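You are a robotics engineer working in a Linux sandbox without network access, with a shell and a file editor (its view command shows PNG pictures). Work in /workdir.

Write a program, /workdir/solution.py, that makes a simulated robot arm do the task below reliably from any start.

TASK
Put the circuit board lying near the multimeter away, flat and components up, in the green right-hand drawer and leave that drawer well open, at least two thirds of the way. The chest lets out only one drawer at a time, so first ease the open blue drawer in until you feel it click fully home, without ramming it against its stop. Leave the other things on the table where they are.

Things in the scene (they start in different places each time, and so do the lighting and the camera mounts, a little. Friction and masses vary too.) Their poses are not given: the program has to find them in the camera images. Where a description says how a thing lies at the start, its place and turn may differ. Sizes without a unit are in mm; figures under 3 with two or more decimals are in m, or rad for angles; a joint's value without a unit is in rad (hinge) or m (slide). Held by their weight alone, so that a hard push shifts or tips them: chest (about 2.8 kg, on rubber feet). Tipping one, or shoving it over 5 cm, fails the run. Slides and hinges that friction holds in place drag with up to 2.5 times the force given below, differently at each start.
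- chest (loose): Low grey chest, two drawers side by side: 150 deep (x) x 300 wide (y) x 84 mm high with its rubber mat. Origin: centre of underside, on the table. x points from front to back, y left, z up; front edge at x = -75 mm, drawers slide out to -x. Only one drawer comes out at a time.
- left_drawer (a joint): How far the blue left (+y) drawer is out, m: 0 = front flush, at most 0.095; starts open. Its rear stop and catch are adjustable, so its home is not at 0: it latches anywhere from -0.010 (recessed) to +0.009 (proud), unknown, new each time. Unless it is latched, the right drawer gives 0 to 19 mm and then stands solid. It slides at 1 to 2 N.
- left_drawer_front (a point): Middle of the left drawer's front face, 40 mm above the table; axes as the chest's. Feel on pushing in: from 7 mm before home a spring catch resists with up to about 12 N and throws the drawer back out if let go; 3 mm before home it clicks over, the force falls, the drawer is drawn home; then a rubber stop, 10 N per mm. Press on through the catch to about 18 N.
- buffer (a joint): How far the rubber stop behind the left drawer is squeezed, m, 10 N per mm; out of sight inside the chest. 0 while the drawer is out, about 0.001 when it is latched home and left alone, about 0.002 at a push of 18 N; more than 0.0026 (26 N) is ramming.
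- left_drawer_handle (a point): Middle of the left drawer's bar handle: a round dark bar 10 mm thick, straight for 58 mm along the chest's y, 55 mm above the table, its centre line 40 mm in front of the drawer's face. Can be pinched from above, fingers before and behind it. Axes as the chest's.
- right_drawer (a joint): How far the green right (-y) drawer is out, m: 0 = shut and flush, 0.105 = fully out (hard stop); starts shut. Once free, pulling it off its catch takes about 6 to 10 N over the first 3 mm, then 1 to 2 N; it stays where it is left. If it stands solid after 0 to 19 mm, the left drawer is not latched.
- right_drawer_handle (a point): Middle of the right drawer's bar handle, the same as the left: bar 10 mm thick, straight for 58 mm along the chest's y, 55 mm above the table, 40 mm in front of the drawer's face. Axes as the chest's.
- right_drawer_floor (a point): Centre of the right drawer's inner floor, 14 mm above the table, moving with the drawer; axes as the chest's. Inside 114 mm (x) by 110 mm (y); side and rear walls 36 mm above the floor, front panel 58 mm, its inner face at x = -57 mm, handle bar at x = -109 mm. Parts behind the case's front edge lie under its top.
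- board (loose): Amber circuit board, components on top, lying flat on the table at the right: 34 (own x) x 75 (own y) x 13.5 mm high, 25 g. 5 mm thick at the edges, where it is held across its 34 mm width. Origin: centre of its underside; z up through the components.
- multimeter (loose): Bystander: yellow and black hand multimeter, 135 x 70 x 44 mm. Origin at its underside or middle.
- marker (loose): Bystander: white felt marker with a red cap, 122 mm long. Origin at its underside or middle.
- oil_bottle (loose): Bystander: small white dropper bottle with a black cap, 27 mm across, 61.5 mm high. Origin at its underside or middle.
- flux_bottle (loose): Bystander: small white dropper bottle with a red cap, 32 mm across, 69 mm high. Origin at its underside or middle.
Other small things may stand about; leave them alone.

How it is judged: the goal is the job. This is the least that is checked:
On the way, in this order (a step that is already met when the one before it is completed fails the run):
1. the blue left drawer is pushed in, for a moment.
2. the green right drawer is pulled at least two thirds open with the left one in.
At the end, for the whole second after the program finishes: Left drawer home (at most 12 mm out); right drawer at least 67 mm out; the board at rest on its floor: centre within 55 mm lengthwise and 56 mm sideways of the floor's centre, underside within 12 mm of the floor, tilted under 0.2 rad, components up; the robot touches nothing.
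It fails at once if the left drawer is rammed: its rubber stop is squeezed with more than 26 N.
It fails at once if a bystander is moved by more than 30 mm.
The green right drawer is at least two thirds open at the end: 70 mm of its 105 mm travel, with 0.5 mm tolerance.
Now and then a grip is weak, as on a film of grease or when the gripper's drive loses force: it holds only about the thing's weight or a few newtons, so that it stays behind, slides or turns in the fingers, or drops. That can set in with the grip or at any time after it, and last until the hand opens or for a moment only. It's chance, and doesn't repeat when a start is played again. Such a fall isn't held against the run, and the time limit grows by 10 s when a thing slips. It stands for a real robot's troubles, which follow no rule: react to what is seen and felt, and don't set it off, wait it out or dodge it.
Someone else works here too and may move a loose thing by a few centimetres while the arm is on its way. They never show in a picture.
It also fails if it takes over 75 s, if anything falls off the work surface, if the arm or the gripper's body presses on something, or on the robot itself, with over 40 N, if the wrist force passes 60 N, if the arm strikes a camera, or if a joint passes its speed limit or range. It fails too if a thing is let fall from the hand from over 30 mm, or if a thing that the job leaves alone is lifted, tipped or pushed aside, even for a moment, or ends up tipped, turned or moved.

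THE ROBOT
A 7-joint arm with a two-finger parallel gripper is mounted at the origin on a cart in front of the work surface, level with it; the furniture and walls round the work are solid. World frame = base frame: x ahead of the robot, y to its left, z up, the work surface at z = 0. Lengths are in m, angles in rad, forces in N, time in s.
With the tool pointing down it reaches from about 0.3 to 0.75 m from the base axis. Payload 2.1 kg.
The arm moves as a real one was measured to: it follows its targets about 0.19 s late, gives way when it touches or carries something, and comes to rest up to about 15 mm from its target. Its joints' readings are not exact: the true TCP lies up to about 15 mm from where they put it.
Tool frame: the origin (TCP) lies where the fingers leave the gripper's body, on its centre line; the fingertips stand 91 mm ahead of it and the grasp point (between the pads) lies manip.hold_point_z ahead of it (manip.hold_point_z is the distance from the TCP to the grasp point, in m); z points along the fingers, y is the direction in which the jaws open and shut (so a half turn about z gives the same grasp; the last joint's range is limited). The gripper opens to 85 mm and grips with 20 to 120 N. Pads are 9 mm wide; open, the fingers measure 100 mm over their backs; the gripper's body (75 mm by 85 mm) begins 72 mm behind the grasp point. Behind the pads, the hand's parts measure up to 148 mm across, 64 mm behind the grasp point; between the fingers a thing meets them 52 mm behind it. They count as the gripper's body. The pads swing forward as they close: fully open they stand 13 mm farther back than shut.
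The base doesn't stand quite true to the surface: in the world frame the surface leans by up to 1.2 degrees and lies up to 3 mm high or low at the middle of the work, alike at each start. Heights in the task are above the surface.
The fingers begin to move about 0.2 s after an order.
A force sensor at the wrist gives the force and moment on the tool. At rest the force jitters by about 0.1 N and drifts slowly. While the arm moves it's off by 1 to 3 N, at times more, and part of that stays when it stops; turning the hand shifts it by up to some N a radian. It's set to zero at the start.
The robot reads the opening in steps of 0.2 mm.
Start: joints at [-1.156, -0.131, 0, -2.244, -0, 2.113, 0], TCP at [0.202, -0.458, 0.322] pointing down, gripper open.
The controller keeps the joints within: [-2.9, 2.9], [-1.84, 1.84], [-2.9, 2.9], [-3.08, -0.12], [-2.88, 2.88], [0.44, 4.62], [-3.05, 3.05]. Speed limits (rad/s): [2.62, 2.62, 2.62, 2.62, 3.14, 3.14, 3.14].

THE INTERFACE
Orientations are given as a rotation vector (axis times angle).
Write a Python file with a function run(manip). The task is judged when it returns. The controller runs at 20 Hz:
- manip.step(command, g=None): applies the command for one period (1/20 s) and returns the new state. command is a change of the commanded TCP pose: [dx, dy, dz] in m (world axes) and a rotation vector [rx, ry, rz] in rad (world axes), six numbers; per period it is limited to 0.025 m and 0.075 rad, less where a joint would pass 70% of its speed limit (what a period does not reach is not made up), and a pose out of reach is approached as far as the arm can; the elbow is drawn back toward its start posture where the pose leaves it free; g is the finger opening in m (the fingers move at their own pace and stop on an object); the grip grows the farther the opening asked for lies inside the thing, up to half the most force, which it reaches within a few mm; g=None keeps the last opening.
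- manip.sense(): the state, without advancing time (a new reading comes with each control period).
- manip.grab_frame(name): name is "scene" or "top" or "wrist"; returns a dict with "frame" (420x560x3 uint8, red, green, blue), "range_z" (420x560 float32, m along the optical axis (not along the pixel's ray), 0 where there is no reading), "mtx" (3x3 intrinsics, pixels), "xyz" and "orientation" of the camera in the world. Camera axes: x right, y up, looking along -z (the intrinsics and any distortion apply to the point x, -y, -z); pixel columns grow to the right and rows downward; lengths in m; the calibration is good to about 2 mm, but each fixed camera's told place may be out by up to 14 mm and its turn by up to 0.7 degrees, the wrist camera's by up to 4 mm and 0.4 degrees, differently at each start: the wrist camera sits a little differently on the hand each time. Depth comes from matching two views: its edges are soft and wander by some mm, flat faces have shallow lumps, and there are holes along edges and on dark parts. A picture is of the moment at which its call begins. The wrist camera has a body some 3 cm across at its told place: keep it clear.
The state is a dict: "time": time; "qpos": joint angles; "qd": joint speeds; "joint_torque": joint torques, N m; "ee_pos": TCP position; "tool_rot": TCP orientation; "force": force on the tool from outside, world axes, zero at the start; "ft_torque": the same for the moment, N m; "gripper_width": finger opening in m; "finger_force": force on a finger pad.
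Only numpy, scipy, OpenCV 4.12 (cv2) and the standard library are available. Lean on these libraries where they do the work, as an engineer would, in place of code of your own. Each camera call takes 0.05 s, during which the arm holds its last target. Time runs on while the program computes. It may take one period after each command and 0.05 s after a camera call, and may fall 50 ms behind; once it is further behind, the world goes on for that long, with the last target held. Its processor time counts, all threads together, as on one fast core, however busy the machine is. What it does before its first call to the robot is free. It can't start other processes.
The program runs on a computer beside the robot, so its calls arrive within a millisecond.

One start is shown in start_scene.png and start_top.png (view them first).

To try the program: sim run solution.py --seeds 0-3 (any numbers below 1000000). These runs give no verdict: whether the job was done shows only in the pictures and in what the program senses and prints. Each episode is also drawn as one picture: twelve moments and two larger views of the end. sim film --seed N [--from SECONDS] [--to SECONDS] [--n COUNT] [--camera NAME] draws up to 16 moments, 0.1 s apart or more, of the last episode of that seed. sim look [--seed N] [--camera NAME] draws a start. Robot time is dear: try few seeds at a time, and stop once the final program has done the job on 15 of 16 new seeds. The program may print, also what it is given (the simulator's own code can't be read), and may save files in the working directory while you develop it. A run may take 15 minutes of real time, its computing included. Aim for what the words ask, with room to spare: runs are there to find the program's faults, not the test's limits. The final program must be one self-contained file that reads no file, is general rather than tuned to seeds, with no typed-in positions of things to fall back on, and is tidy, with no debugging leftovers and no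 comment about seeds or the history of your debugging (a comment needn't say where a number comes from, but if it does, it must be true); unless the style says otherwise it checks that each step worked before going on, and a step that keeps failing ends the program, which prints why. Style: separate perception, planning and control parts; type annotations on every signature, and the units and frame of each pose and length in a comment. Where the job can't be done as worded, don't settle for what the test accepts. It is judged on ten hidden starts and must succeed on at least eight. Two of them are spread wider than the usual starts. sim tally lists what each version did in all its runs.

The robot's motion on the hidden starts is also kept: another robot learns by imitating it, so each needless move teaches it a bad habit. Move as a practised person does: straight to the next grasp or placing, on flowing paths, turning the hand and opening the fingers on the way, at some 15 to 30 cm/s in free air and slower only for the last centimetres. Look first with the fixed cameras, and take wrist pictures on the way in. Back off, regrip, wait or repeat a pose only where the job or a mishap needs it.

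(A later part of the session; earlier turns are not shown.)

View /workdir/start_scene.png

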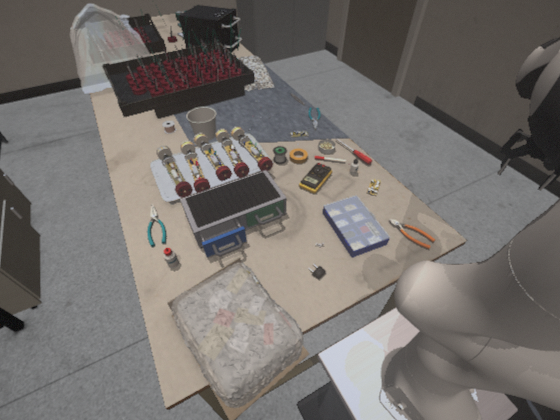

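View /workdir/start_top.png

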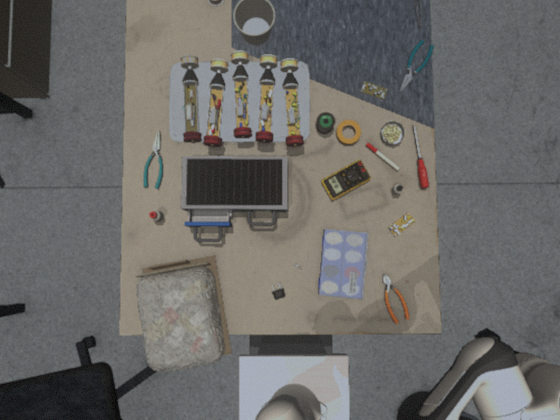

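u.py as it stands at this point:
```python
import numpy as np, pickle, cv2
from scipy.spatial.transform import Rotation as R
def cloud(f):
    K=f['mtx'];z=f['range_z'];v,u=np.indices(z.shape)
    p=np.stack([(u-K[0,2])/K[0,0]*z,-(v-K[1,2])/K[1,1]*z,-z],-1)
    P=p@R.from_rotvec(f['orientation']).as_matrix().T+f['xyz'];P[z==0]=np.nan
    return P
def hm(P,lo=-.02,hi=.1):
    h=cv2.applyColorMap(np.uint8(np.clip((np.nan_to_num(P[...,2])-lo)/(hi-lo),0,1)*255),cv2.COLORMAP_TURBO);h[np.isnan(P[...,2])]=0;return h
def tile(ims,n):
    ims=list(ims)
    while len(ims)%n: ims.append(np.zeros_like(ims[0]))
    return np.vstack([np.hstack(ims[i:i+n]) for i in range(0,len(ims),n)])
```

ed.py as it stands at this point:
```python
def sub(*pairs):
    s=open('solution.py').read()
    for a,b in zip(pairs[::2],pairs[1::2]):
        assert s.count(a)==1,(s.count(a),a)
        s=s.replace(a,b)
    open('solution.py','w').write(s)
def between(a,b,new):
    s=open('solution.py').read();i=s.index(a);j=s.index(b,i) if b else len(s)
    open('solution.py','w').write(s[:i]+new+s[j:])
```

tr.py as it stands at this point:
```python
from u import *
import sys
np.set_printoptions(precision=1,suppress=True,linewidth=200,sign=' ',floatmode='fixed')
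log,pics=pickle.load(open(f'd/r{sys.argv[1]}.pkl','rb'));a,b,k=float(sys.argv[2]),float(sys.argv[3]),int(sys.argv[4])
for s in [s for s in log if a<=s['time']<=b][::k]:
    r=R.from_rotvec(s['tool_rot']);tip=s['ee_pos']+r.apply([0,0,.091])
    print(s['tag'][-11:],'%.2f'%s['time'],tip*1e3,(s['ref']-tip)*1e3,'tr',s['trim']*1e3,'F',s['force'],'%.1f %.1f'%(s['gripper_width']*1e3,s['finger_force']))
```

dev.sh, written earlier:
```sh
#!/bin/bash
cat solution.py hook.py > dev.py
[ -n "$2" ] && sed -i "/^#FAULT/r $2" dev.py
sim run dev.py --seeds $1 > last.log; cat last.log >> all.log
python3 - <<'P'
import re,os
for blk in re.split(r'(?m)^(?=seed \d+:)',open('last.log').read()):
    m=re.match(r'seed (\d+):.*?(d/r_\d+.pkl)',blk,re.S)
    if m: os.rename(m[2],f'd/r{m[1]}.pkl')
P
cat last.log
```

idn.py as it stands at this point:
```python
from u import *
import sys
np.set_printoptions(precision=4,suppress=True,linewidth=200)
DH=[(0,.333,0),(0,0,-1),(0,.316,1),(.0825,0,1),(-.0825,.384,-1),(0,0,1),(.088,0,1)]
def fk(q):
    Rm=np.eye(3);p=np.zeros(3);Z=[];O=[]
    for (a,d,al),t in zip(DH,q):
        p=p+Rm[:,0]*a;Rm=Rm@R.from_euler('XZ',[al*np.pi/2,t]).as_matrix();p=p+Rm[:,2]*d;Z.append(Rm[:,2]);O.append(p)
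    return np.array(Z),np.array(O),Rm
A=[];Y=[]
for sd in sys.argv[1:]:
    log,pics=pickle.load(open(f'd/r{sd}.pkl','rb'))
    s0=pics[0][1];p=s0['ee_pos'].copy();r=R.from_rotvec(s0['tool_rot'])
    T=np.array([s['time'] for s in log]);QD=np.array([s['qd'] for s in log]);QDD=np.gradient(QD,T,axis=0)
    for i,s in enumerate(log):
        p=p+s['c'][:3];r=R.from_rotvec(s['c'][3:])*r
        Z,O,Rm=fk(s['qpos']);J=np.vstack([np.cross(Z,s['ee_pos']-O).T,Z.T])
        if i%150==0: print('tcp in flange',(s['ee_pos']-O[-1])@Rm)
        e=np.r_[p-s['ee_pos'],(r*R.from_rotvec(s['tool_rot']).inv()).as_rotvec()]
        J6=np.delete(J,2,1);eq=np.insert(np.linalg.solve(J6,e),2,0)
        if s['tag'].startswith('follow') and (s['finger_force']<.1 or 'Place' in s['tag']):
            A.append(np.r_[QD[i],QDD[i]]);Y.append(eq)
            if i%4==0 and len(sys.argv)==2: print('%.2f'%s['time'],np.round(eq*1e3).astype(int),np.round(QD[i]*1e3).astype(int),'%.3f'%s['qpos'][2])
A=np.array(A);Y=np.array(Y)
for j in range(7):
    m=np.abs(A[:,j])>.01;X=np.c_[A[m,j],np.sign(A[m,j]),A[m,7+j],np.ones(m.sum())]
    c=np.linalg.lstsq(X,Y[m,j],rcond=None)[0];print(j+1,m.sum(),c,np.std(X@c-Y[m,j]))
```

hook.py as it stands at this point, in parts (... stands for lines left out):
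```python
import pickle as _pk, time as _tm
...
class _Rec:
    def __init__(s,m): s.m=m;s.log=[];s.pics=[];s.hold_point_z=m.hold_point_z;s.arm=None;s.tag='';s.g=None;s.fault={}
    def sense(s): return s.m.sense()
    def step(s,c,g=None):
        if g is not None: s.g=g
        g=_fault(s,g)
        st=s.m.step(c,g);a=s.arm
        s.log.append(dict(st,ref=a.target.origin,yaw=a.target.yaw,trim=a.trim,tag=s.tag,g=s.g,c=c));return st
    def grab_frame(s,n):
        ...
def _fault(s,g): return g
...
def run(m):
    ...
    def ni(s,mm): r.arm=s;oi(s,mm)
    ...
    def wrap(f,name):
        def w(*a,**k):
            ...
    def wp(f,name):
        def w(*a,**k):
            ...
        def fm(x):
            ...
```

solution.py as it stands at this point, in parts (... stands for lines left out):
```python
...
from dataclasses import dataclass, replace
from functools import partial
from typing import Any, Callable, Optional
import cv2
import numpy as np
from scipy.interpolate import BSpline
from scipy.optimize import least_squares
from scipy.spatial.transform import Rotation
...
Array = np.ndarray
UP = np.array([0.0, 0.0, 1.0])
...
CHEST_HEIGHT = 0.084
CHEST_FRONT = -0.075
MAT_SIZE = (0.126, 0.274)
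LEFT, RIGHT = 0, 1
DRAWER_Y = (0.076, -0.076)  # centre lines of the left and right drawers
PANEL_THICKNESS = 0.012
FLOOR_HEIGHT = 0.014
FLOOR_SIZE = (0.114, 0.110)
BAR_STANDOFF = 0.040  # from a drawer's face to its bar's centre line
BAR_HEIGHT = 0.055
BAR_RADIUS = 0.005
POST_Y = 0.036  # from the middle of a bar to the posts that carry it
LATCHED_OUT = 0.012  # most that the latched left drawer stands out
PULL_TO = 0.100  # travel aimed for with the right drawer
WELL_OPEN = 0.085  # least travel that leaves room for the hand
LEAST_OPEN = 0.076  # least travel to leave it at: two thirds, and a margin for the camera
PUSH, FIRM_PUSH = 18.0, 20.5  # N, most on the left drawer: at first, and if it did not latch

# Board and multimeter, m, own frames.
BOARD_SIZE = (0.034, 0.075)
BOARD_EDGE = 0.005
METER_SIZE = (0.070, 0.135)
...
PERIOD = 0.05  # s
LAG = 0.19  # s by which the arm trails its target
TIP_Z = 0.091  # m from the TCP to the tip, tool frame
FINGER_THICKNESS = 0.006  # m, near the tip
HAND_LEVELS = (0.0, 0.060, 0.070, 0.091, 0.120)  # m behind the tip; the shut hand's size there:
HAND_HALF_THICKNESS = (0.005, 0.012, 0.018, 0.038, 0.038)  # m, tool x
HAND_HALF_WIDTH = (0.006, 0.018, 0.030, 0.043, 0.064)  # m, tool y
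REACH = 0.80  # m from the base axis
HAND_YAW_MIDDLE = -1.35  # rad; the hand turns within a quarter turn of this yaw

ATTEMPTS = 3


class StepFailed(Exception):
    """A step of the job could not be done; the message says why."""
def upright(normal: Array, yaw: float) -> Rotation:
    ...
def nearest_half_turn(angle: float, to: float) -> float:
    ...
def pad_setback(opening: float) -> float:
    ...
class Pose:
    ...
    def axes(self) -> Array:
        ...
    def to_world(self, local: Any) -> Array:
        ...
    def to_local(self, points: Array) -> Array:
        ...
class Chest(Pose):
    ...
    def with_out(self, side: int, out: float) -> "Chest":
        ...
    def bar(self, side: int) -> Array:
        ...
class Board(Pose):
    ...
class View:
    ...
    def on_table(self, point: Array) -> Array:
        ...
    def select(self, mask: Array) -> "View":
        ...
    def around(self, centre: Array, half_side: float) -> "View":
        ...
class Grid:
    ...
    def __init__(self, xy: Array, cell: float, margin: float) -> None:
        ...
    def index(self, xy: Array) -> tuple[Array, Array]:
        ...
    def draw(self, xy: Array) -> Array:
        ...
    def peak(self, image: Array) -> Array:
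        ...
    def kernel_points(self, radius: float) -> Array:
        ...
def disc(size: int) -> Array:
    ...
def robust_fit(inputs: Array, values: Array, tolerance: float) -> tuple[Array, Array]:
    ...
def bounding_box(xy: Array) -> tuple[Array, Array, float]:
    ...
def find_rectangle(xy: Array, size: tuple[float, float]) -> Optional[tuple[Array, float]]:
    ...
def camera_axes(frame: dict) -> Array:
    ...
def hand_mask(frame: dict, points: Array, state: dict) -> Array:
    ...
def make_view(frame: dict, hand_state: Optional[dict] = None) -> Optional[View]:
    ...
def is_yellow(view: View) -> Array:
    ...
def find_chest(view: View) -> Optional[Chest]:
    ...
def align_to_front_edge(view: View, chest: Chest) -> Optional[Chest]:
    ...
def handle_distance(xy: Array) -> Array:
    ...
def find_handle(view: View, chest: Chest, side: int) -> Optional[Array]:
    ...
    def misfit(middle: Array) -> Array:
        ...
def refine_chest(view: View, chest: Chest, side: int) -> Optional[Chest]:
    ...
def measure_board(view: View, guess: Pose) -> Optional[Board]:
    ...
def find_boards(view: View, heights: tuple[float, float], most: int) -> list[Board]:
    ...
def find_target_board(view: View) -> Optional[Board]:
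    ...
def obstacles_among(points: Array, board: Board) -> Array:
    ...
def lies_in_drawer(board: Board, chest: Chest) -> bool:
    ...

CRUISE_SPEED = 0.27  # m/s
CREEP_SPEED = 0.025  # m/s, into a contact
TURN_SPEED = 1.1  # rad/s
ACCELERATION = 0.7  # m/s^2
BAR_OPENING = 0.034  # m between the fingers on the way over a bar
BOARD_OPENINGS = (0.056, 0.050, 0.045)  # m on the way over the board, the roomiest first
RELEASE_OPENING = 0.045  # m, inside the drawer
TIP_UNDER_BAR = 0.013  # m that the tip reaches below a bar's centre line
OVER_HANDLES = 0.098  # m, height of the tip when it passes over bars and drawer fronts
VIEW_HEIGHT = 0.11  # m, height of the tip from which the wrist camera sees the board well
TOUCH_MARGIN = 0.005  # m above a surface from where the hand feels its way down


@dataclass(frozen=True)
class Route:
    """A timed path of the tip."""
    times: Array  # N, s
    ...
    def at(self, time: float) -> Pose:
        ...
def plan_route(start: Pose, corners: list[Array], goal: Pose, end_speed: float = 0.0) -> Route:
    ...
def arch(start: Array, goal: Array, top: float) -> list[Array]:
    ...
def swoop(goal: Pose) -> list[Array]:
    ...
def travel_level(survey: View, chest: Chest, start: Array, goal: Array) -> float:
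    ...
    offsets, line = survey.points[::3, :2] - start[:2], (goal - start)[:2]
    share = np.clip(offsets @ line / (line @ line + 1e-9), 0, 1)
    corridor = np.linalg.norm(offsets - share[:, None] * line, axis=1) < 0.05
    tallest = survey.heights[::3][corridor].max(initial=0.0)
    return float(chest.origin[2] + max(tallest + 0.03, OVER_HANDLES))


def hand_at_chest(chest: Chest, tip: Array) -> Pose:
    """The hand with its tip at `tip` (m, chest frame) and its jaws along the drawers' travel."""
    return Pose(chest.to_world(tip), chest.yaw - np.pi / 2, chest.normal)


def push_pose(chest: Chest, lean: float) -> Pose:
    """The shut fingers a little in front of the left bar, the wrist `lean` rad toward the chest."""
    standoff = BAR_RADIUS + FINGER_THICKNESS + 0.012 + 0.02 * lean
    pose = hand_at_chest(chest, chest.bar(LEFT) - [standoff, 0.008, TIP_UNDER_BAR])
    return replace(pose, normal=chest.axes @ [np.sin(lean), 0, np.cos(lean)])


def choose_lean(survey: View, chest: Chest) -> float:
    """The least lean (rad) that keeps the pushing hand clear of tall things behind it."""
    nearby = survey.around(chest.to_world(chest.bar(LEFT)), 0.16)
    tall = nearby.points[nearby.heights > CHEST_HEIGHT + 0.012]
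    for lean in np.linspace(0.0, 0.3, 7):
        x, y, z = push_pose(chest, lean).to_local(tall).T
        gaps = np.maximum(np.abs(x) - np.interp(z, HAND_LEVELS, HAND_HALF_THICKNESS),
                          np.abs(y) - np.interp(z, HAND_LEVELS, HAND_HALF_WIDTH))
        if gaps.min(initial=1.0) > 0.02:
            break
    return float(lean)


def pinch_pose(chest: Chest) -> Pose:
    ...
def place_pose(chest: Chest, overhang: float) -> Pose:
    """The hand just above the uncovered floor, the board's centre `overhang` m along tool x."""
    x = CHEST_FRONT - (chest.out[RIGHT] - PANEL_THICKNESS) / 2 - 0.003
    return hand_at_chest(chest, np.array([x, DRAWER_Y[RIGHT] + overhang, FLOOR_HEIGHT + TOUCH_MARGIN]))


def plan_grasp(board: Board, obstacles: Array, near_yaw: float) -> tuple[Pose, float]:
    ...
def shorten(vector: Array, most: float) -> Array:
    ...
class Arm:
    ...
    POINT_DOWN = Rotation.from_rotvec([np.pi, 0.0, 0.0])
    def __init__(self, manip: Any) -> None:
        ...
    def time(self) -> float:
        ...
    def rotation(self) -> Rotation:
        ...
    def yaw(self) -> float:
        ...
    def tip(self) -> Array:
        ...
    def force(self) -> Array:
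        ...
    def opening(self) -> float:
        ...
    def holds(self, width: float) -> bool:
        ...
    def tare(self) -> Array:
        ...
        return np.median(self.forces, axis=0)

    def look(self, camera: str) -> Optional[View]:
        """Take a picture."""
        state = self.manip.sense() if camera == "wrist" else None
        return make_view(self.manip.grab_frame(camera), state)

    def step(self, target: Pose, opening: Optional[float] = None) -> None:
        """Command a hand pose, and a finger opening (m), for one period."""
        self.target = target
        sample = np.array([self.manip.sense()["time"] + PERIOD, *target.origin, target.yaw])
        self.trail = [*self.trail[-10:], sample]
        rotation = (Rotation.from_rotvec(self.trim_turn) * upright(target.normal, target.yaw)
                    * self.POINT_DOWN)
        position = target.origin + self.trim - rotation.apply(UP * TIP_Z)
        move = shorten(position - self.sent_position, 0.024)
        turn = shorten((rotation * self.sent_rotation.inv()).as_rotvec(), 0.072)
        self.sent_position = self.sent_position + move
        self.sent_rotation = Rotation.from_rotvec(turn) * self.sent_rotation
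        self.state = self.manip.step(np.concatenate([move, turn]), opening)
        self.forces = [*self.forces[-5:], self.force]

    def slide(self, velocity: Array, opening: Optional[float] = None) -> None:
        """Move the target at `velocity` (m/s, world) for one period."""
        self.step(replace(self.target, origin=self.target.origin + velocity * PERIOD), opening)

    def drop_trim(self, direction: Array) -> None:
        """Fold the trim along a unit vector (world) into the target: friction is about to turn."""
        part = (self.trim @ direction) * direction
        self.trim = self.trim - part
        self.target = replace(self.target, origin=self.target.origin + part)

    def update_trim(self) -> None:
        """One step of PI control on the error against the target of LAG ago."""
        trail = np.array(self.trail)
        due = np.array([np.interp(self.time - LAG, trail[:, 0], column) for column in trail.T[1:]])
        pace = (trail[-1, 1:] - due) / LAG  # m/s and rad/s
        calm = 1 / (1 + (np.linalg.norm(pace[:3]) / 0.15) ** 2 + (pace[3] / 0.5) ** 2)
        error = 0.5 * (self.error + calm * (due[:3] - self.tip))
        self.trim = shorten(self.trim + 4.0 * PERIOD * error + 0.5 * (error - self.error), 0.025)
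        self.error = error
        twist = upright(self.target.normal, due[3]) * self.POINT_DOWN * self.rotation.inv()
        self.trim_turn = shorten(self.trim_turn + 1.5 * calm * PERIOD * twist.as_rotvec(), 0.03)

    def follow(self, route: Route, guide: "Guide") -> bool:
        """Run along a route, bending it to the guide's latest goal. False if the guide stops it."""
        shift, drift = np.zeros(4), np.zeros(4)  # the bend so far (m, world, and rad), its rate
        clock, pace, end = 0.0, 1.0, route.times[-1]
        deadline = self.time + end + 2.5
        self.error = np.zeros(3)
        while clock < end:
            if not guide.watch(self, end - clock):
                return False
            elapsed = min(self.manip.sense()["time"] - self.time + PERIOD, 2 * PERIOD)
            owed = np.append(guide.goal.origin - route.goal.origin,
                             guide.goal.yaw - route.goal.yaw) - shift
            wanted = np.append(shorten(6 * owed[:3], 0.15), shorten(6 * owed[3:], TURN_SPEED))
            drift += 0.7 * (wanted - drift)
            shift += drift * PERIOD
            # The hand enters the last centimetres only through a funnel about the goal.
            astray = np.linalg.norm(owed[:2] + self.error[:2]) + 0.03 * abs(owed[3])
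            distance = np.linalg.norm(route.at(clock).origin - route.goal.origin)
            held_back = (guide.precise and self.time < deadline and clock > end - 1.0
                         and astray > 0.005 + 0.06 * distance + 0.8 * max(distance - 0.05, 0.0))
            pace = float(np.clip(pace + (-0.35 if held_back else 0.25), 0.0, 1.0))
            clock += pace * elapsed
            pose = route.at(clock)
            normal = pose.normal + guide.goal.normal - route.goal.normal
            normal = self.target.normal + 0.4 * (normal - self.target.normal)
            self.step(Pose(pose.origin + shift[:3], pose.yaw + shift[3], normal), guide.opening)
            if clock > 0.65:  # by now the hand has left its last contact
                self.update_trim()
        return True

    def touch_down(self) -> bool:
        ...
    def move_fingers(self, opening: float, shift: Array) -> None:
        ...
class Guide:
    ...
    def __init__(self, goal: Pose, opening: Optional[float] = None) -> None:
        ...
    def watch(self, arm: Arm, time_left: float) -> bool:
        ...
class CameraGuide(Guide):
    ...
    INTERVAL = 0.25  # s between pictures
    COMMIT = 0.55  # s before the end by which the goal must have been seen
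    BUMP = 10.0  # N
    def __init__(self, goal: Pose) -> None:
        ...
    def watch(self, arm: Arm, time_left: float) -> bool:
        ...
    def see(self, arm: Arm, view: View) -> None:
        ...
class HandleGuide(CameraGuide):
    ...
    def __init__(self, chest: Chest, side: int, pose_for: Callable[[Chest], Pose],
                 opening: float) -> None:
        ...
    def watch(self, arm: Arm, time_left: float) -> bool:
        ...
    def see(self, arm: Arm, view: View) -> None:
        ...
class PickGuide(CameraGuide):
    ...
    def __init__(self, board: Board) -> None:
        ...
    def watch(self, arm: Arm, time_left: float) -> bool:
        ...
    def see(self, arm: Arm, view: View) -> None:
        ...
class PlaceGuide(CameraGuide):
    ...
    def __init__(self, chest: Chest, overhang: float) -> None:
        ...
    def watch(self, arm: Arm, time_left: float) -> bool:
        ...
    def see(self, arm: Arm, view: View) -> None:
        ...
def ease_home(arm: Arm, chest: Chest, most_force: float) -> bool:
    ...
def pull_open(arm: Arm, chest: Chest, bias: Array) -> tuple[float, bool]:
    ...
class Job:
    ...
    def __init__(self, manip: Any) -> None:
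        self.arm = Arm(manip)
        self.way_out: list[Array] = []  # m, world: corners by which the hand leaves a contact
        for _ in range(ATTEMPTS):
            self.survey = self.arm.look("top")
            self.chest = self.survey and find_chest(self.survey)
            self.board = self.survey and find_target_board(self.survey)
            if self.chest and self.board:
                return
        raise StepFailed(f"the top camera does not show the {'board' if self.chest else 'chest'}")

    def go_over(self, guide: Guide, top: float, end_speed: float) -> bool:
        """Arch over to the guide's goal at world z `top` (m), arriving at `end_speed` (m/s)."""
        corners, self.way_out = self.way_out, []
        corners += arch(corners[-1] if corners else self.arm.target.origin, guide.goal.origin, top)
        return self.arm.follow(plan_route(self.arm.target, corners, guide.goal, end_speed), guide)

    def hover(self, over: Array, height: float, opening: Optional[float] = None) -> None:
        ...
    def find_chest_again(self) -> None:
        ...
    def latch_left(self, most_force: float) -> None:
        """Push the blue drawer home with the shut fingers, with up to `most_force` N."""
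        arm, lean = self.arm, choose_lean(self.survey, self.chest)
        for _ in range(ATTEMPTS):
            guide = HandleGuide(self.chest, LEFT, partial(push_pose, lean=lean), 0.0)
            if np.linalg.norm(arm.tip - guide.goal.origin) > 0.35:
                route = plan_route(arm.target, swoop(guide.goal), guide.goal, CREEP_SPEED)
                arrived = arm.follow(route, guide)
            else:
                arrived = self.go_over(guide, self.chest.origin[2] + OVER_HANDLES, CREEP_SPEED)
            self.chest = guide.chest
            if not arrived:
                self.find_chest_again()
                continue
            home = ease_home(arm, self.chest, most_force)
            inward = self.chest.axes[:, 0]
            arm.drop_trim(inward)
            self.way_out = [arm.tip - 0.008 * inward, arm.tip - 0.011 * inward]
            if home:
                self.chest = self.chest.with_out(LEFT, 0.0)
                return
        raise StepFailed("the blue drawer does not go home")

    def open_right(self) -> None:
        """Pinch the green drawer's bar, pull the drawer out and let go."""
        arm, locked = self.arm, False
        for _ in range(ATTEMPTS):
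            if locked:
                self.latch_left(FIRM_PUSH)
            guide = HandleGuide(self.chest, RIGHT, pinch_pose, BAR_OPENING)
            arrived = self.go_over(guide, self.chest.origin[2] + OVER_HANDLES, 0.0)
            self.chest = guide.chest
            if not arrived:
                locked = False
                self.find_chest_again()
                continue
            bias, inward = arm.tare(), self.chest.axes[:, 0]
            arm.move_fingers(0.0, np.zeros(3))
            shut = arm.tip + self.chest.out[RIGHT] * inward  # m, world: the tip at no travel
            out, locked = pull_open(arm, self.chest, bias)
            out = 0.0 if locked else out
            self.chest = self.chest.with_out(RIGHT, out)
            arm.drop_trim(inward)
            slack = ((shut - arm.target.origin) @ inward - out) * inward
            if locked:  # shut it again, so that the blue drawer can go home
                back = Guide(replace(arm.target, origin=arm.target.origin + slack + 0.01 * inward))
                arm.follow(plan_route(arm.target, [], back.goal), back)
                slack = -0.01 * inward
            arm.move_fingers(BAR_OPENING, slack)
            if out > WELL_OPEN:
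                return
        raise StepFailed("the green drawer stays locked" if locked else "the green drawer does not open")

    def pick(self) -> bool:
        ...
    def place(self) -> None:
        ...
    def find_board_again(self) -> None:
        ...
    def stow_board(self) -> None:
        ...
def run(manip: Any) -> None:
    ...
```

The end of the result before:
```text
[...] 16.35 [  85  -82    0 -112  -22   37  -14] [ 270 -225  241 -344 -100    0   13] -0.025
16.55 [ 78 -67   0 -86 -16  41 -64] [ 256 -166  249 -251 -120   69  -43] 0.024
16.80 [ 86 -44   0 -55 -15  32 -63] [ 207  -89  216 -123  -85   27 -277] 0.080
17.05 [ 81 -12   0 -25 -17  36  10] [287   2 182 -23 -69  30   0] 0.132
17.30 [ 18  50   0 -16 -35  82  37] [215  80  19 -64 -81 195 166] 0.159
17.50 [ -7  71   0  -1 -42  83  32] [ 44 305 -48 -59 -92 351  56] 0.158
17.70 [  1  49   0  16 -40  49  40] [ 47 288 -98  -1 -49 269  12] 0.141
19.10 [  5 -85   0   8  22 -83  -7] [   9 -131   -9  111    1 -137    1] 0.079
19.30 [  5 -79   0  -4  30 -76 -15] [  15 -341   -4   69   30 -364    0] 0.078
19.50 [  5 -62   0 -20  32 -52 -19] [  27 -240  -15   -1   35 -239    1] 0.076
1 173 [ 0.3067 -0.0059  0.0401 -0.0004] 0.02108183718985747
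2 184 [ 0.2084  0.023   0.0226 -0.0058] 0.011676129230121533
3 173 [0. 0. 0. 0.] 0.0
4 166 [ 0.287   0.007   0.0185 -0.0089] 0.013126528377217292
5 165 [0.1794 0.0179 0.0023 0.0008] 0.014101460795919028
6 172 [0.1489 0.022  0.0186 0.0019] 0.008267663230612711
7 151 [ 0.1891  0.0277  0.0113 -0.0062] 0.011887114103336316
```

```bash
cd /workdir; cat > idn.py <<'E'
from u import *
import sys
np.set_printoptions(precision=4,suppress=True,linewidth=200)
DH=[(0,.333,0),(0,0,-1),(0,.316,1),(.0825,0,1),(-.0825,.384,-1),(0,0,1),(.088,0,1)]
def fk(q):
    Rm=np.eye(3);p=np.zeros(3);Z=[];O=[]
    for (a,d,al),t in zip(DH,q):
        p=p+Rm[:,0]*a;Rm=Rm@R.from_euler('XZ',[al*np.pi/2,t]).as_matrix();p=p+Rm[:,2]*d;Z.append(Rm[:,2]);O.append(p)
    Z=np.array(Z);e=p+.2078*Rm[:,2]
    return e,Rm,np.vstack([np.cross(Z,e-np.array(O)).T,Z.T])
A=[];Y=[]
for sd in sys.argv[1:]:
    log,pics=pickle.load(open(f'd/r{sd}.pkl','rb'))
    s0=pics[0][1];p=s0['ee_pos'].copy();r=R.from_rotvec(s0['tool_rot']);off=fk(s0['qpos'])[1].T@r.as_matrix()
    T=np.array([s['time'] for s in log]);Q=np.array([s['qpos'] for s in log]);QD=np.array([s['qd'] for s in log]);QDD=np.gradient(QD,T,axis=0)
    for i,s in enumerate(log):
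        p=p+s['c'][:3];r=R.from_rotvec(s['c'][3:])*r
        q=np.array([np.interp(T[i]+.2,T,c) for c in Q.T])
        for _ in range(3):
            e,Rm,J=fk(q);q=q+np.linalg.pinv(J)@np.r_[p-e,(r*R.from_matrix(Rm@off).inv()).as_rotvec()]
        if s['tag'].startswith('follow') and (s['finger_force']<.1 or 'Place' in s['tag']):
            A.append(np.r_[QD[i],QDD[i]]);Y.append(q-Q[i])
A=np.array(A);Y=np.array(Y)
for j in range(7):
    m=np.abs(A[:,j])>.01;X=np.c_[A[m,j],np.sign(A[m,j]),A[m,7+j],np.ones(m.sum())]
    c=np.linalg.lstsq(X,Y[m,j],rcond=None)[0];print(j+1,m.sum(),c,np.std(X@c-Y[m,j]),'stuck range',np.percentile(Y[np.abs(A[:,j])<.004,j],[5,95]))
E
python3 idn.py 0; sed -n '/^class Arm/,/^class Guide/p' solution.py | head -30
```

```text
1 173 [ 0.1724  0.0072  0.0136 -0.0017] 0.008062764895825988 stuck range [-0.0152  0.0113]
2 184 [ 0.2079  0.0216  0.0237 -0.0034] 0.012250540830850257 stuck range [-0.0278  0.0128]
3 173 [0.1626 0.0027 0.0185 0.0013] 0.007461268317035182 stuck range [-0.0151  0.015 ]
4 166 [ 0.2876  0.0067  0.0187 -0.0021] 0.012541776441852634 stuck range [-0.0313  0.0239]
5 165 [0.2098 0.0166 0.009  0.0026] 0.00588616831461311 stuck range [-0.0071  0.0286]
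6 172 [ 0.1495  0.0228  0.0178 -0.0012] 0.00817936965040987 stuck range [-0.047   0.0328]
7 151 [ 0.1826  0.0253  0.0117 -0.0057] 0.009644209847356984 stuck range [-0.0329  0.0245]
class Arm:
    """Steers the tip, trimming out the arm's sag and friction while it moves in free air."""

    POINT_DOWN = Rotation.from_rotvec([np.pi, 0.0, 0.0])

    def __init__(self, manip: Any) -> None:
        self.manip = manip
        self.state = manip.sense()
        self.sent_position = np.array(self.state["ee_pos"])  # m, world: the commanded TCP
        self.sent_rotation = self.rotation
        self.target = Pose(self.tip, self.yaw, UP)
        self.trim = np.zeros(3)  # m, world, added to the target
        self.trim_turn = np.zeros(3)  # rad, world, likewise
        self.error = np.zeros(3)  # m, world: the weighted tracking error last put into the trim
        self.trail = [np.array([self.time, *self.target.origin, self.target.yaw])]
        self.forces = [self.force]

    @property
    def time(self) -> float:
        """Time of the last reading (s)."""
        return self.state["time"]

    @property
    def rotation(self) -> Rotation:
        """Measured tool axes in the world."""
        return Rotation.from_rotvec(self.state["tool_rot"])

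    @property
    def yaw(self) -> float:
        """Measured yaw of the tool (rad), unwrapped about the middle of its range."""
```

```bash
cd /workdir; python3 - <<'E'
from ed import *
sub('''HAND_YAW_MIDDLE = -1.35''','''# Modified Denavit-Hartenberg rows: a (m), d (m), twist (quarter turns).
LINKS = ((0.0, 0.333, 0), (0.0, 0.0, -1), (0.0, 0.316, 1), (0.0825, 0.0, 1),
         (-0.0825, 0.384, -1), (0.0, 0.0, 1), (0.088, 0.0, 1))
JOINT_STICTION = np.array([0.006, 0.013, 0.005, 0.013, 0.014, 0.021, 0.021])  # rad of dead band
JOINT_LAG = np.array([0.18, 0.22, 0.18, 0.25, 0.20, 0.16, 0.19])  # s
HAND_YAW_MIDDLE = -1.35''',
'''class Arm:
    """Steers the tip, trimming out the arm's sag and friction while it moves in free air."""''',
'''def jacobian(angles: Array, point: Array) -> Array:
    """6 x 7: the hand's motion at `point` (m, world) and its turn, per rad of each joint."""
    twists = np.pi / 2 * np.array(LINKS)[:, 2]
    turns = Rotation.from_euler("XZ", np.column_stack([twists, angles])).as_matrix()
    frame, origin, axes, levers = np.eye(3), np.zeros(3), [], []
    for (a, d, _), turn in zip(LINKS, turns):
        origin = origin + a * frame[:, 0]
        frame = frame @ turn
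        origin = origin + d * frame[:, 2]
        axes.append(frame[:, 2])
        levers.append(point - origin)
    return np.hstack([np.cross(axes, levers), axes]).T


class Arm:
    """Steers the tip, making up for the friction and the uneven lag of the joints."""''',
'''        self.trim = np.zeros(3)  # m, world, added to the target
        self.trim_turn = np.zeros(3)  # rad, world, likewise
        self.error = np.zeros(3)  # m, world: the weighted tracking error last put into the trim
        self.trail = [np.array([self.time, *self.target.origin, self.target.yaw])]
''','''        self.trim = np.zeros(6)  # shift (m) and turn (rad) added to the target, world
        self.trail = [np.append(self.time, self.target.origin)]  # recent targets: s and m, world
''')
between('    def step(self','    def slide(','''    def step(self, target: Pose, opening: Optional[float] = None) -> None:
        """Command a hand pose, and a finger opening (m), for one period."""
        self.state, self.target = self.manip.sense(), target
        self.trail = [*self.trail[-10:], np.append(self.time + PERIOD, target.origin)]
        rotation = upright(target.normal, target.yaw) * self.POINT_DOWN
        self.update_trim(rotation)
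        rotation = Rotation.from_rotvec(self.trim[3:]) * rotation
        position = target.origin + self.trim[:3] - rotation.apply(UP * TIP_Z)
        move = shorten(position - self.sent_position, 0.024)
        turn = shorten((rotation * self.sent_rotation.inv()).as_rotvec(), 0.072)
        self.sent_position = self.sent_position + move
        self.sent_rotation = Rotation.from_rotvec(turn) * self.sent_rotation
        self.state = self.manip.step(np.concatenate([move, turn]), opening)
        self.forces = [*self.forces[-5:], self.force]

    def update_trim(self, rotation: Rotation) -> None:
        """Lead each joint through its dead band toward the target, whose tool axes are given."""
        motion = jacobian(self.state["qpos"], self.tip)
        error = np.append(self.target.origin - self.tip, (rotation * self.rotation.inv()).as_rotvec())
        to_go = np.linalg.pinv(motion) @ error  # rad
        coasting = 0.08 * self.state["qd"]  # rad covered before a command takes hold
        lead = (JOINT_LAG / LAG - 1) * to_go + JOINT_STICTION * np.tanh((to_go - coasting) / 0.006)
        self.trim += 0.5 * (motion @ lead - self.trim)

    def tracking_error(self) -> Array:
        """From the tip to the target of LAG ago (m, world)."""
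        times, *axes = np.transpose(self.trail)
        return np.array([np.interp(self.time - LAG, times, axis) for axis in axes]) - self.tip

''')
between('    def drop_trim','    def follow(','')
sub('''        self.error = np.zeros(3)
''','','self.error[:2]','self.tracking_error()[:2]','''            if clock > 0.65:  # by now the hand has left its last contact
                self.update_trim()
''','','''            arm.drop_trim(inward)
            self.way_out''','''            self.way_out''','''            arm.drop_trim(inward)
''','','RELEASE_OPENING = 0.045','RELEASE_OPENING = 0.041',
'''    return hand_at_chest(chest, np.array([x, DRAWER_Y[RIGHT] + overhang, FLOOR_HEIGHT + TOUCH_MARGIN]))''',
'''    tip = np.array([x, DRAWER_Y[RIGHT] + overhang, FLOOR_HEIGHT + TOUCH_MARGIN])
    return hand_at_chest(chest, tip, PLACE_LEAN)''',
'''TOUCH_MARGIN = 0.005''','''PLACE_LEAN = -0.07  # rad; leaning away from the case lifts the rear knuckle clear of its top
TOUCH_MARGIN = 0.005''','PANEL_THICKNESS) / 2 - 0.003','PANEL_THICKNESS) / 2 - 0.002','PULL_TO = 0.100','PULL_TO = 0.099')
between('def hand_at_chest','def choose_lean','''def hand_at_chest(chest: Chest, tip: Array, lean: float = 0.0) -> Pose:
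    """The hand at `tip` (m, chest frame), jaws along chest x, wrist `lean` rad toward the back."""
    return Pose(chest.to_world(tip), chest.yaw - np.pi / 2, chest.axes @ [np.sin(lean), 0, np.cos(lean)])


def push_pose(chest: Chest, lean: float) -> Pose:
    """The shut fingers a little in front of the left bar, leaning by `lean` rad."""
    standoff = BAR_RADIUS + FINGER_THICKNESS + 0.011 + 0.02 * lean
    return hand_at_chest(chest, chest.bar(LEFT) - [standoff, 0.008, TIP_UNDER_BAR], lean)


''')
E
sed -i 's/trim=a.trim,/trim=a.trim[:3].copy(),/' hook.py; ./dev.sh 0 | grep -v '   refine\|   find'; python3 tr.py 0 2.6 30 3
```

```text
seed 0: ran (21.7 s, 0.05 s of it while the program computed)
  peaks (forces smoothed over 0.04 s; joint_speed as a share of its limit): {'wrist_N': 15.19, 'joint_speed': 0.28}
  printed:
    Done: the board lies in the open green drawer.
    0.10-4.45 follow:HandleGuide True w 0 ff 0
    4.45-6.90 ease_home True w -0 ff 6.9
    6.90-9.30 follow:HandleGuide True w 0.034 ff 0
    9.30-9.70 move_fingers None w 0.0063 ff 52
    9.70-11.05 pull_open [0.09824 False] w 0.0058 ff 60.4
    11.05-11.40 move_fingers None w 0.0267 ff 0
    11.40-14.40 follow:PickGuide True w 0.0559 ff 0
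    14.40-14.95 touch_down True w 0.0559 ff 5.9
    14.95-15.40 move_fingers None w 0.0299 ff 60.8
    15.40-18.70 follow:PlaceGuide True w 0.0299 ff 60.1
    18.70-19.05 touch_down True w 0.0299 ff 60.8
    19.05-19.30 move_fingers None w 0.0359 ff 0
    19.30-20.25 follow:Guide True w 0.0409 ff 0
    20.30-20.30    lies_in_drawer True
    d/r_48437358.pkl
seed 0 drawn, picture: /workdir/pics/film_30_0.png
1 run
HandleGuide 2.60 [ 488.4   44.9  159.4] [  0.2  41.4 -14.7] tr [10.8  2.0 -0.3] F [ 1.7 -1.3 -0.1] 0.0 0.0
HandleGuide 2.80 [ 487.2   88.2  142.5] [ -0.4  39.6 -17.7] tr [-1.3  1.7 -9.8] F [ 2.9 -0.1 -1.6] 0.0 0.0
HandleGuide 2.95 [ 480.8  117.6  125.3] [  5.0  24.0 -20.1] tr [ -3.1   2.2 -10.5] F [ 2.5 -0.3  0.6] 0.0 0.0
HandleGuide 3.15 [ 475.1  143.8   99.1] [ 10.2  -0.2 -15.6] tr [ -7.5  -4.1 -14.0] F [ 2.1  0.8 -0.1] 0.0 0.0
HandleGuide 3.35 [ 473.6  140.9   74.2] [ 11.6   3.9   9.8] tr [ 10.2   0.1   5.8] F [ 1.2 -1.9 -1.7] 0.0 0.0
HandleGuide 3.55 [ 486.5  141.8   79.4] [-1.4  3.9  4.8] tr [ 1.4 -2.2  5.3] F [ 2.7 -1.6 -0.7] 0.0 0.0
HandleGuide 3.70 [ 489.0  144.6   84.1] [-4.0  1.7 -9.0] tr [-4.8 -1.3 -7.1] F [ 2.0 -0.7  0.9] 0.0 0.0
HandleGuide 3.90 [ 479.0  143.9   72.6] [  5.9   2.7 -13.8] tr [-0.7 -0.1 -7.4] F [ 1.8 -1.2 -0.6] 0.0 0.0
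HandleGuide 4.05 [ 477.8  144.0   58.8] [ 7.2  2.6 -2.6] tr [ 6.5  2.2 -2.3] F [ 2.0 -0.8 -0.6] 0.0 0.0
HandleGuide 4.20 [ 480.9  144.6   52.3] [ 4.1  2.0  3.9] tr [ 7.1 -0.7  6.4] F [ 2.1 -1.0 -0.7] 0.0 0.0
HandleGuide 4.35 [ 485.4  145.1   54.5] [-0.4  1.5 -1.8] tr [ 1.1 -0.3 -1.0] F [ 2.1 -1.1 -0.2] 0.0 0.0
ease_home 4.50 [ 484.2  144.9   52.9] [ 1.8  1.7 -2.3] tr [ 0.1  0.4 -5.1] F [ 2.2 -0.7 -0.0] 0.0 0.0
ease_home 4.65 [ 482.6  144.8   48.8] [ 12.3   1.8   1.8] tr [ 6.5  1.1 -0.6] F [ 1.7 -0.6 -0.8] 0.0 0.0
ease_home 4.80 [ 490.3  144.9   49.8] [ 19.7   1.6   0.7] tr [ 9.5  0.3  1.3] F [ 0.9 -1.1 -0.9] 0.0 0.0
ease_home 4.95 [ 501.8  145.0   51.4] [22.4  1.4 -0.9] tr [ 12.7   0.2   2.4] F [-2.2 -0.9  0.1] -0.0 1.9
ease_home 5.10 [ 515.1  145.0   51.5] [20.3  1.4 -1.0] tr [ 12.2   0.1   2.1] F [-2.9 -0.3 -0.9] -0.0 2.0
ease_home 5.25 [ 528.2  145.0   51.5] [14.3  1.4 -1.0] tr [ 10.0   0.2   1.1] F [-1.6 -1.6  0.9] -0.0 1.8
ease_home 5.40 [ 537.7  145.1   51.4] [ 9.4  1.3 -1.0] tr [ 7.7  0.3  0.0] F [-1.6  0.2  0.8] -0.0 1.6
ease_home 5.55 [ 543.0  145.1   51.4] [ 8.6  1.3 -1.0] tr [ 5.0  0.5 -0.9] F [-1.1 -0.1  2.8] -0.0 1.5
ease_home 5.70 [ 546.1  145.0   51.4] [10.0  1.3 -1.0] tr [ 5.3  1.3 -0.8] F [-1.5 -0.2  2.3] -0.0 1.5
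ease_home 5.85 [ 550.0  145.1   51.5] [10.7  1.3 -1.1] tr [ 5.6  0.7 -0.8] F [-1.2 -0.1  1.8] -0.0 1.6
ease_home 6.00 [ 553.9  145.0   51.4] [11.2  1.3 -1.0] tr [ 5.4  0.8 -0.8] F [-3.6  0.7  5.1] -0.0 3.1
ease_home 6.15 [ 554.4  145.0   51.6] [15.2  1.3 -1.2] tr [ 13.3   3.0   1.4] F [-6.9 -0.7  4.4] -0.0 4.5
ease_home 6.30 [ 555.3  145.0   51.7] [17.4  1.3 -1.3] tr [ 13.6   2.2   1.4] F [-9.2 -0.8  4.4] -0.0 5.4
ease_home 6.45 [ 556.2  145.0   51.8] [19.4  1.3 -1.4] tr [ 15.4   2.5   1.9] F [-9.3 -0.5  3.8] -0.0 5.5
ease_home 6.60 [ 563.5  145.0   52.2] [15.7  1.2 -1.8] tr [ 9.8  1.8  0.4] F [-10.5  -0.4   7.3] -0.0 6.7
ease_home 6.75 [ 563.4  145.0   52.2] [18.7  1.3 -1.8] tr [ 15.4   1.7   1.6] F [-10.6  -0.3   7.4] -0.0 6.5
ease_home 6.90 [ 563.6  144.9   52.3] [21.6  1.3 -1.9] tr [ 16.2   2.4   1.9] F [-12.1  -0.8   6.0] -0.0 6.9
HandleGuide 7.05 [ 563.6  144.9   52.3] [13.6  1.0 -1.4] tr [ 13.1   1.7   0.5] F [-11.8  -0.9   6.1] -0.0 7.0
HandleGuide 7.20 [ 562.8  144.9   51.9] [-3.9  0.2  0.2] tr [-3.1 -0.7 -0.7] F [-5.6 -0.1  8.9] -0.0 4.0
HandleGuide 7.35 [ 559.4  144.3   50.1] [-6.8  0.7  4.1] tr [-8.0 -0.8 -0.6] F [ 2.9 -0.6  0.6] 0.0 0.0
HandleGuide 7.50 [ 550.5  142.4   46.2] [  2.1   2.6  24.2] tr [-9.0 -1.2  2.9] F [ 1.5 -0.8 -1.0] 0.0 0.0
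HandleGuide 7.65 [ 550.4  142.9   56.6] [  2.4   0.1  38.1] tr [-0.3  0.6 11.0] F [ 0.9 -1.1 -1.9] 0.0 0.0
HandleGuide 7.80 [ 555.6  142.0   84.2] [ -1.6 -11.6  21.5] tr [-2.8 -0.3  8.9] F [ 2.5  0.6  0.3] 0.0 0.0
HandleGuide 8.00 [ 557.2  126.4  111.2] [  0.8 -35.8  -4.3] tr [-4.8 -2.5 -0.1] F [ 1.1 -0.6  1.1] 28.4 0.0
HandleGuide 8.15 [ 557.1   99.7  109.7] [  4.9 -49.1  -2.8] tr [-3.5 -1.6 -0.8] F [ 0.5 -0.1 -0.3] 34.0 0.0
HandleGuide 8.35 [ 558.7   44.1  104.5] [  7.2 -29.6   0.8] tr [ 3.9 -0.7  2.4] F [ 0.6 -2.4  0.1] 34.0 0.0
HandleGuide 8.55 [ 563.6    4.6  104.4] [  3.9  -2.1 -17.1] tr [ 3.4  2.5 -5.4] F [ 2.0 -2.5  0.3] 34.0 0.0
HandleGuide 8.75 [563.9  -1.2  88.5] [ 4.0  3.0 -3.7] tr [ 5.4  3.9 -4.1] F [ 2.8 -0.7 -0.3] 34.0 0.0
HandleGuide 8.90 [ 564.3    0.3   78.3] [ 4.0  0.9 -2.9] tr [ 7.8  1.6  0.5] F [ 1.6 -0.8 -1.3] 34.0 0.0
HandleGuide 9.10 [ 567.1    0.4   75.2] [  1.4   1.1 -16.0] tr [ 1.5  1.4 -7.5] F [ 1.5 -1.1  0.8] 34.0 0.0
HandleGuide 9.25 [ 565.3    0.5   62.0] [ 3.3  1.3 -9.8] tr [-0.6  1.4 -9.3] F [ 2.0 -0.8  0.2] 34.0 0.0
ove_fingers 9.40 [ 563.4    0.5   46.9] [ 5.3  1.2  4.3] tr [ 6.0  1.5  3.5] F [ 1.0 -0.8 -0.8] 34.0 0.0
ove_fingers 9.55 [ 566.4    0.7   45.5] [ 2.3  1.1  5.8] tr [ 0.8  1.3  6.6] F [ 1.9 -0.8 -0.8] 28.0 0.0
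ove_fingers 9.70 [ 569.3    0.7   49.2] [-0.6  1.1  2.1] tr [-1.4  1.3  3.3] F [ 6.4 -0.7 -4.7] 6.3 52.0
pull_open 9.85 [ 569.3    0.7   49.1] [-6.9  1.1  2.2] tr [-3.4  1.4  2.3] F [ 6.3 -0.7 -4.8] 5.8 59.9
pull_open 10.00 [ 569.2    0.8   48.9] [-14.3   1.2   2.4] tr [-4.9  1.6  1.3] F [ 6.3 -0.9 -1.3] 5.8 60.2
pull_open 10.15 [ 568.7    0.9   48.8] [-21.3   1.1   2.6] tr [-14.4   1.3  -1.8] F [ 9.6 -0.8 -0.9] 5.8 60.3
pull_open 10.30 [ 557.9    0.8   48.7] [-19.2   1.3   2.7] tr [-11.1   1.6  -0.9] F [ 4.7 -2.0  3.1] 5.8 60.6
pull_open 10.45 [ 543.5    0.7   48.7] [-23.0   1.6   2.8] tr [-12.5   1.7  -1.9] F [ 4.3 -1.1  1.3] 5.8 60.5
pull_open 10.60 [ 528.2    0.7   48.6] [-28.1   1.9   3.1] tr [-16.9   1.8  -3.7] F [ 5.9 -2.3  3.7] 5.8 60.7
pull_open 10.75 [ 507.6    0.7   48.5] [-23.0   2.1   3.2] tr [-16.7   1.9  -3.5] F [ 4.7 -3.4  4.2] 5.8 60.7
pull_open 10.90 [ 488.1    0.7   48.5] [-12.9   2.2   3.2] tr [-11.8   2.0  -1.6] F [ 4.8 -3.3  1.8] 5.8 60.5
pull_open 11.05 [ 475.4    0.7   48.6] [-4.9  2.2  3.2] tr [-6.2  2.1  0.6] F [ 4.2 -2.9  0.3] 5.8 60.4
ove_fingers 11.20 [ 469.9    0.7   48.7] [ 0.9  2.2  3.1] tr [-0.0  2.0  3.7] F [ 2.6 -2.9 -1.6] 5.8 60.3
ove_fingers 11.35 [ 469.7    0.9   49.0] [ 1.3  2.1  2.7] tr [ 2.1  2.0  4.3] F [ 1.4 -0.8 -0.5] 19.3 0.0
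w:PickGuide 11.50 [ 470.3    0.9   50.1] [ 0.7  2.0  5.2] tr [-1.2  1.9  4.0] F [ 1.8 -0.8 -0.8] 34.0 0.0
w:PickGuide 11.65 [ 470.9    0.9   51.7] [  0.1   2.0  21.9] tr [ 1.7  2.0  8.2] F [ 2.0 -0.7 -0.4] 34.0 0.0
w:PickGuide 11.80 [ 473.2    0.8   63.6] [-1.9  0.1 31.8] tr [  8.1   1.6  13.6] F [ 1.3 -0.8 -1.2] 34.0 0.0
w:PickGuide 11.95 [ 480.4    0.3   89.7] [ -7.1 -15.2  18.6] tr [ 2.5 -2.5 10.0] F [ 4.0 -0.9 -0.2] 34.0 0.0
w:PickGuide 12.10 [480.6  -9.7 110.3] [ -3.0 -39.2   2.9] tr [ 4.6 -2.0  6.2] F [ 1.6  0.6 -0.2] 34.0 0.0
w:PickGuide 12.25 [480.8 -39.4 118.5] [  1.8 -49.6  -5.3] tr [ 4.0 -1.2  0.5] F [ 2.3  1.2  0.3] 34.0 0.0
w:PickGuide 12.40 [481.1 -81.0 117.4] [  6.7 -48.2  -4.2] tr [ 6.3 -1.5  0.5] F [ 0.7 -0.3 -1.4] 34.0 0.0
w:PickGuide 12.55 [ 484.9 -124.0  115.4] [  7.8 -45.4  -2.2] tr [ 9.2 -2.8  2.1] F [ 2.2 -0.2  0.7] 34.0 0.0
w:PickGuide 12.70 [ 491.5 -165.5  116.0] [  6.4 -44.0  -2.7] tr [11.3 -4.5  3.3] F [ 2.6 -3.7 -0.2] 34.0 0.0
w:PickGuide 12.90 [ 499.8 -216.0  117.9] [  4.8 -47.2  -4.7] tr [13.4 -6.6  4.4] F [ 3.0 -1.7 -1.1] 34.0 0.0
w:PickGuide 13.10 [ 507.9 -269.6  120.1] [  1.8 -33.8 -16.7] tr [11.7 -7.4  2.8] F [ 4.1 -2.5 -0.1] 54.7 0.0
w:PickGuide 13.30 [ 511.3 -310.6  109.2] [ -0.9 -10.2 -34.3] tr [10.6 -7.0 -2.6] F [ 4.9 -4.5 -0.5] 55.9 0.0
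w:PickGuide 13.45 [ 507.5 -323.7   85.8] [ -0.5  -2.3 -36.4] tr [ -6.4   4.4 -18.8] F [ 3.5 -2.8  2.7] 55.9 0.0
w:PickGuide 13.65 [ 494.8 -322.5   35.3] [11.7 -4.7 -3.4] tr [ 1.3  0.6 -6.7] F [ 2.5 -3.2 -2.0] 55.9 0.0
w:PickGuide 13.85 [ 499.7 -325.2   18.7] [ 7.5 -2.2 13.5] tr [ 5.5 -1.1  9.3] F [ 2.9 -3.0 -0.8] 55.9 0.0
w:PickGuide 14.05 [ 509.2 -329.3   31.0] [-1.6  1.9 -4.5] tr [-1.9  2.4 -1.8] F [ 3.5 -2.9  0.3] 55.9 0.0
w:PickGuide 14.20 [ 507.9 -327.7   29.6] [ -0.7   0.1 -12.5] tr [ -3.3   2.1 -10.3] F [ 4.0 -3.1  0.9] 55.9 0.0
w:PickGuide 14.35 [ 502.2 -324.6   16.1] [ 4.8 -3.1 -5.5] tr [ 3.9 -2.0 -5.4] F [ 3.5 -3.0 -0.6] 55.9 0.0
touch_down 14.50 [ 503.0 -325.2    6.2] [ 4.0 -2.5  1.8] tr [ 7.8 -3.9  5.2] F [ 3.7 -2.8 -0.8] 55.9 0.0
touch_down 14.65 [ 506.5 -326.2    6.9] [ 0.4 -1.5 -2.6] tr [ 3.1 -2.6 -1.0] F [ 3.7 -3.6  0.1] 55.9 0.0
touch_down 14.80 [ 506.7 -325.9    6.0] [ 0.2 -1.8 -5.5] tr [ 2.1 -2.9 -4.9] F [ 3.6 -3.3  0.3] 55.9 0.0
touch_down 14.95 [ 506.1 -326.1    3.4] [ 0.8 -1.7 -0.1] tr [ 3.4 -3.1 -2.8] F [-1.5  0.1 10.9] 55.9 5.9
ove_fingers 15.10 [ 506.1 -326.2    3.7] [ 0.7 -1.6  1.9] tr [ 3.0 -2.3  2.7] F [-0.7  0.1  5.2] 55.9 2.6
ove_fingers 15.25 [ 508.7 -328.1    5.8] [-1.9  0.3  1.2] tr [-1.7  1.0  3.0] F [ 4.7 -3.5  0.7] 42.7 0.3
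ove_fingers 15.40 [ 509.3 -328.6    7.4] [-2.5  0.8 -0.4] tr [-5.4  3.1 -1.3] F [ 4.4 -3.5  3.6] 29.9 60.8
:PlaceGuide 15.55 [ 509.2 -328.5    7.4] [-2.3  0.7  7.5] tr [-6.0  3.6  2.3] F [ 4.9 -4.3  1.4] 29.9 60.5
:PlaceGuide 15.70 [ 507.2 -327.6    8.8] [-0.4 -0.2 29.8] tr [-5.2  2.6  5.8] F [ 3.6 -3.1 -1.4] 29.9 60.1
:PlaceGuide 15.85 [ 506.9 -327.6   23.4] [  0.1   0.7  48.4] tr [-2.7  1.0 10.2] F [ 3.9 -3.0 -2.3] 29.9 60.1
:PlaceGuide 16.00 [ 509.8 -327.9   57.4] [-0.9 12.0 35.7] tr [-3.2  1.8 10.2] F [ 3.5 -3.6  0.4] 29.9 60.1
:PlaceGuide 16.15 [ 512.9 -321.2   91.7] [  0.3  30.2  12.5] tr [-6.7  5.9  4.8] F [ 4.5 -4.2  0.1] 29.9 60.1
:PlaceGuide 16.30 [ 516.3 -299.5  107.2] [ 3.6 47.3 -1.6] tr [-7.2  6.3 -0.6] F [ 3.8 -5.6  0.6] 29.9 60.1
:PlaceGuide 16.45 [ 518.9 -258.9  104.0] [  7.8  46.6   1.6] tr [-10.9   7.2  -3.8] F [ 1.7 -4.4 -0.0] 29.9 60.1
:PlaceGuide 16.60 [ 522.9 -212.5   96.3] [ 10.6  40.1   9.3] tr [-10.9   6.4  -2.8] F [ 2.8 -3.0 -0.9] 29.9 60.1
:PlaceGuide 16.75 [ 528.8 -169.8   93.9] [ 11.6  37.4  11.7] tr [-9.0  4.9 -0.9] F [ 2.7 -1.6 -0.4] 29.9 60.1
:PlaceGuide 16.95 [ 537.0 -122.1   97.6] [ 12.9  41.1   6.1] tr [-5.5  2.9  0.7] F [ 2.5 -3.1 -0.6] 29.9 60.1
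:PlaceGuide 17.15 [547.4 -72.8  99.8] [ 11.4  42.9   1.1] tr [-3.1  1.9  0.1] F [ 1.7  0.1  0.9] 29.9 60.1
:PlaceGuide 17.35 [553.3 -24.3  97.0] [ 10.0  21.4 -13.2] tr [-2.8  3.0 -8.6] F [ 2.0  0.2 -0.6] 29.9 60.1
:PlaceGuide 17.50 [554.4  -0.6  85.3] [  9.2   1.9 -20.5] tr [ -2.5  -1.7 -10.7] F [ 1.8  0.9  0.3] 29.9 60.1
:PlaceGuide 17.65 [ 555.0    5.9   64.8] [ 8.6 -4.2 -1.9] tr [ 1.2 -4.6 -5.4] F [ 2.1  1.0 -1.5] 29.9 60.1
:PlaceGuide 17.80 [ 557.1    0.6   53.0] [ 6.5  1.1  9.9] tr [ 5.1 -0.3  7.2] F [ 2.0 -1.1 -1.4] 29.9 60.1
:PlaceGuide 17.95 [562.4  -0.2  57.7] [ 1.2  1.9 -4.3] tr [-0.4  1.5 -1.9] F [ 2.1 -0.2  0.7] 29.9 60.1
:PlaceGuide 18.10 [ 561.2    2.7   55.7] [  2.4  -0.9 -16.0] tr [ -5.3  -1.4 -11.2] F [ 1.6 -0.7  0.9] 29.9 60.1
:PlaceGuide 18.25 [ 555.7    2.1   39.6] [ 7.9 -0.4 -7.9] tr [ 3.2 -1.4 -6.0] F [ 0.3 -1.5 -1.1] 29.9 60.1
:PlaceGuide 18.40 [ 556.5    0.3   26.4] [ 7.1  1.4  4.7] tr [ 9.9  0.7  6.5] F [ 1.8 -0.8 -1.3] 29.9 60.1
:PlaceGuide 18.55 [ 561.9    1.4   27.5] [ 1.6  0.3  3.0] tr [ 4.0 -0.1  6.7] F [ 1.4 -0.6  0.2] 29.9 60.1
:PlaceGuide 18.70 [ 565.3    2.7   30.5] [-1.7 -0.9 -3.2] tr [-3.0 -1.0 -4.7] F [ 2.5 -0.5 -0.3] 29.9 60.1
touch_down 18.85 [ 561.0    1.3   26.4] [ 2.8  0.4 -2.9] tr [ 2.9  0.0 -4.0] F [ 1.5 -0.3 -0.4] 29.9 60.1
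touch_down 19.00 [ 560.2    0.6   21.7] [ 3.8  1.0 -2.0] tr [ 6.8  0.9 -1.4] F [-0.2 -1.4  8.1] 29.9 64.7
ove_fingers 19.15 [ 561.3    0.7   22.1] [ 2.8  1.0 -0.4] tr [ 6.5  0.7 -0.4] F [ 1.0 -1.3  2.7] 29.9 61.2
ove_fingers 19.30 [ 561.6    0.7   22.1] [ 2.5  0.9 -0.4] tr [ 6.8  0.9 -0.2] F [ 1.6 -0.8  0.1] 35.9 0.0
ollow:Guide 19.45 [ 562.8    0.7   22.4] [ 1.2  0.9  7.2] tr [ 2.9  0.3  5.8] F [ 1.5 -0.8  0.0] 40.9 0.0
ollow:Guide 19.60 [ 564.8    0.4   25.2] [-0.9  1.2 28.0] tr [ 0.0  0.2  8.3] F [ 2.3 -0.4 -1.4] 40.9 0.1
ollow:Guide 19.75 [566.6  -0.6  41.2] [-3.1  2.1 39.2] tr [-1.2  0.1 10.0] F [ 1.2 -1.2 -1.0] 40.9 0.0
ollow:Guide 19.90 [567.9  -1.9  70.6] [-5.0  3.2 27.1] tr [-1.0  0.5 10.2] F [ 0.4 -1.6  0.2] 40.9 0.0
ollow:Guide 20.05 [567.5  -2.1  97.6] [-5.1  3.1 11.1] tr [  3.3   1.1  11.9] F [ 1.6 -1.6 -0.3] 40.9 0.0
ollow:Guide 20.20 [567.0  -1.3 113.8] [-5.4  2.0  1.9] tr [ 1.5  1.3  5.7] F [ 1.8 -1.1  1.1] 40.9 0.0
```

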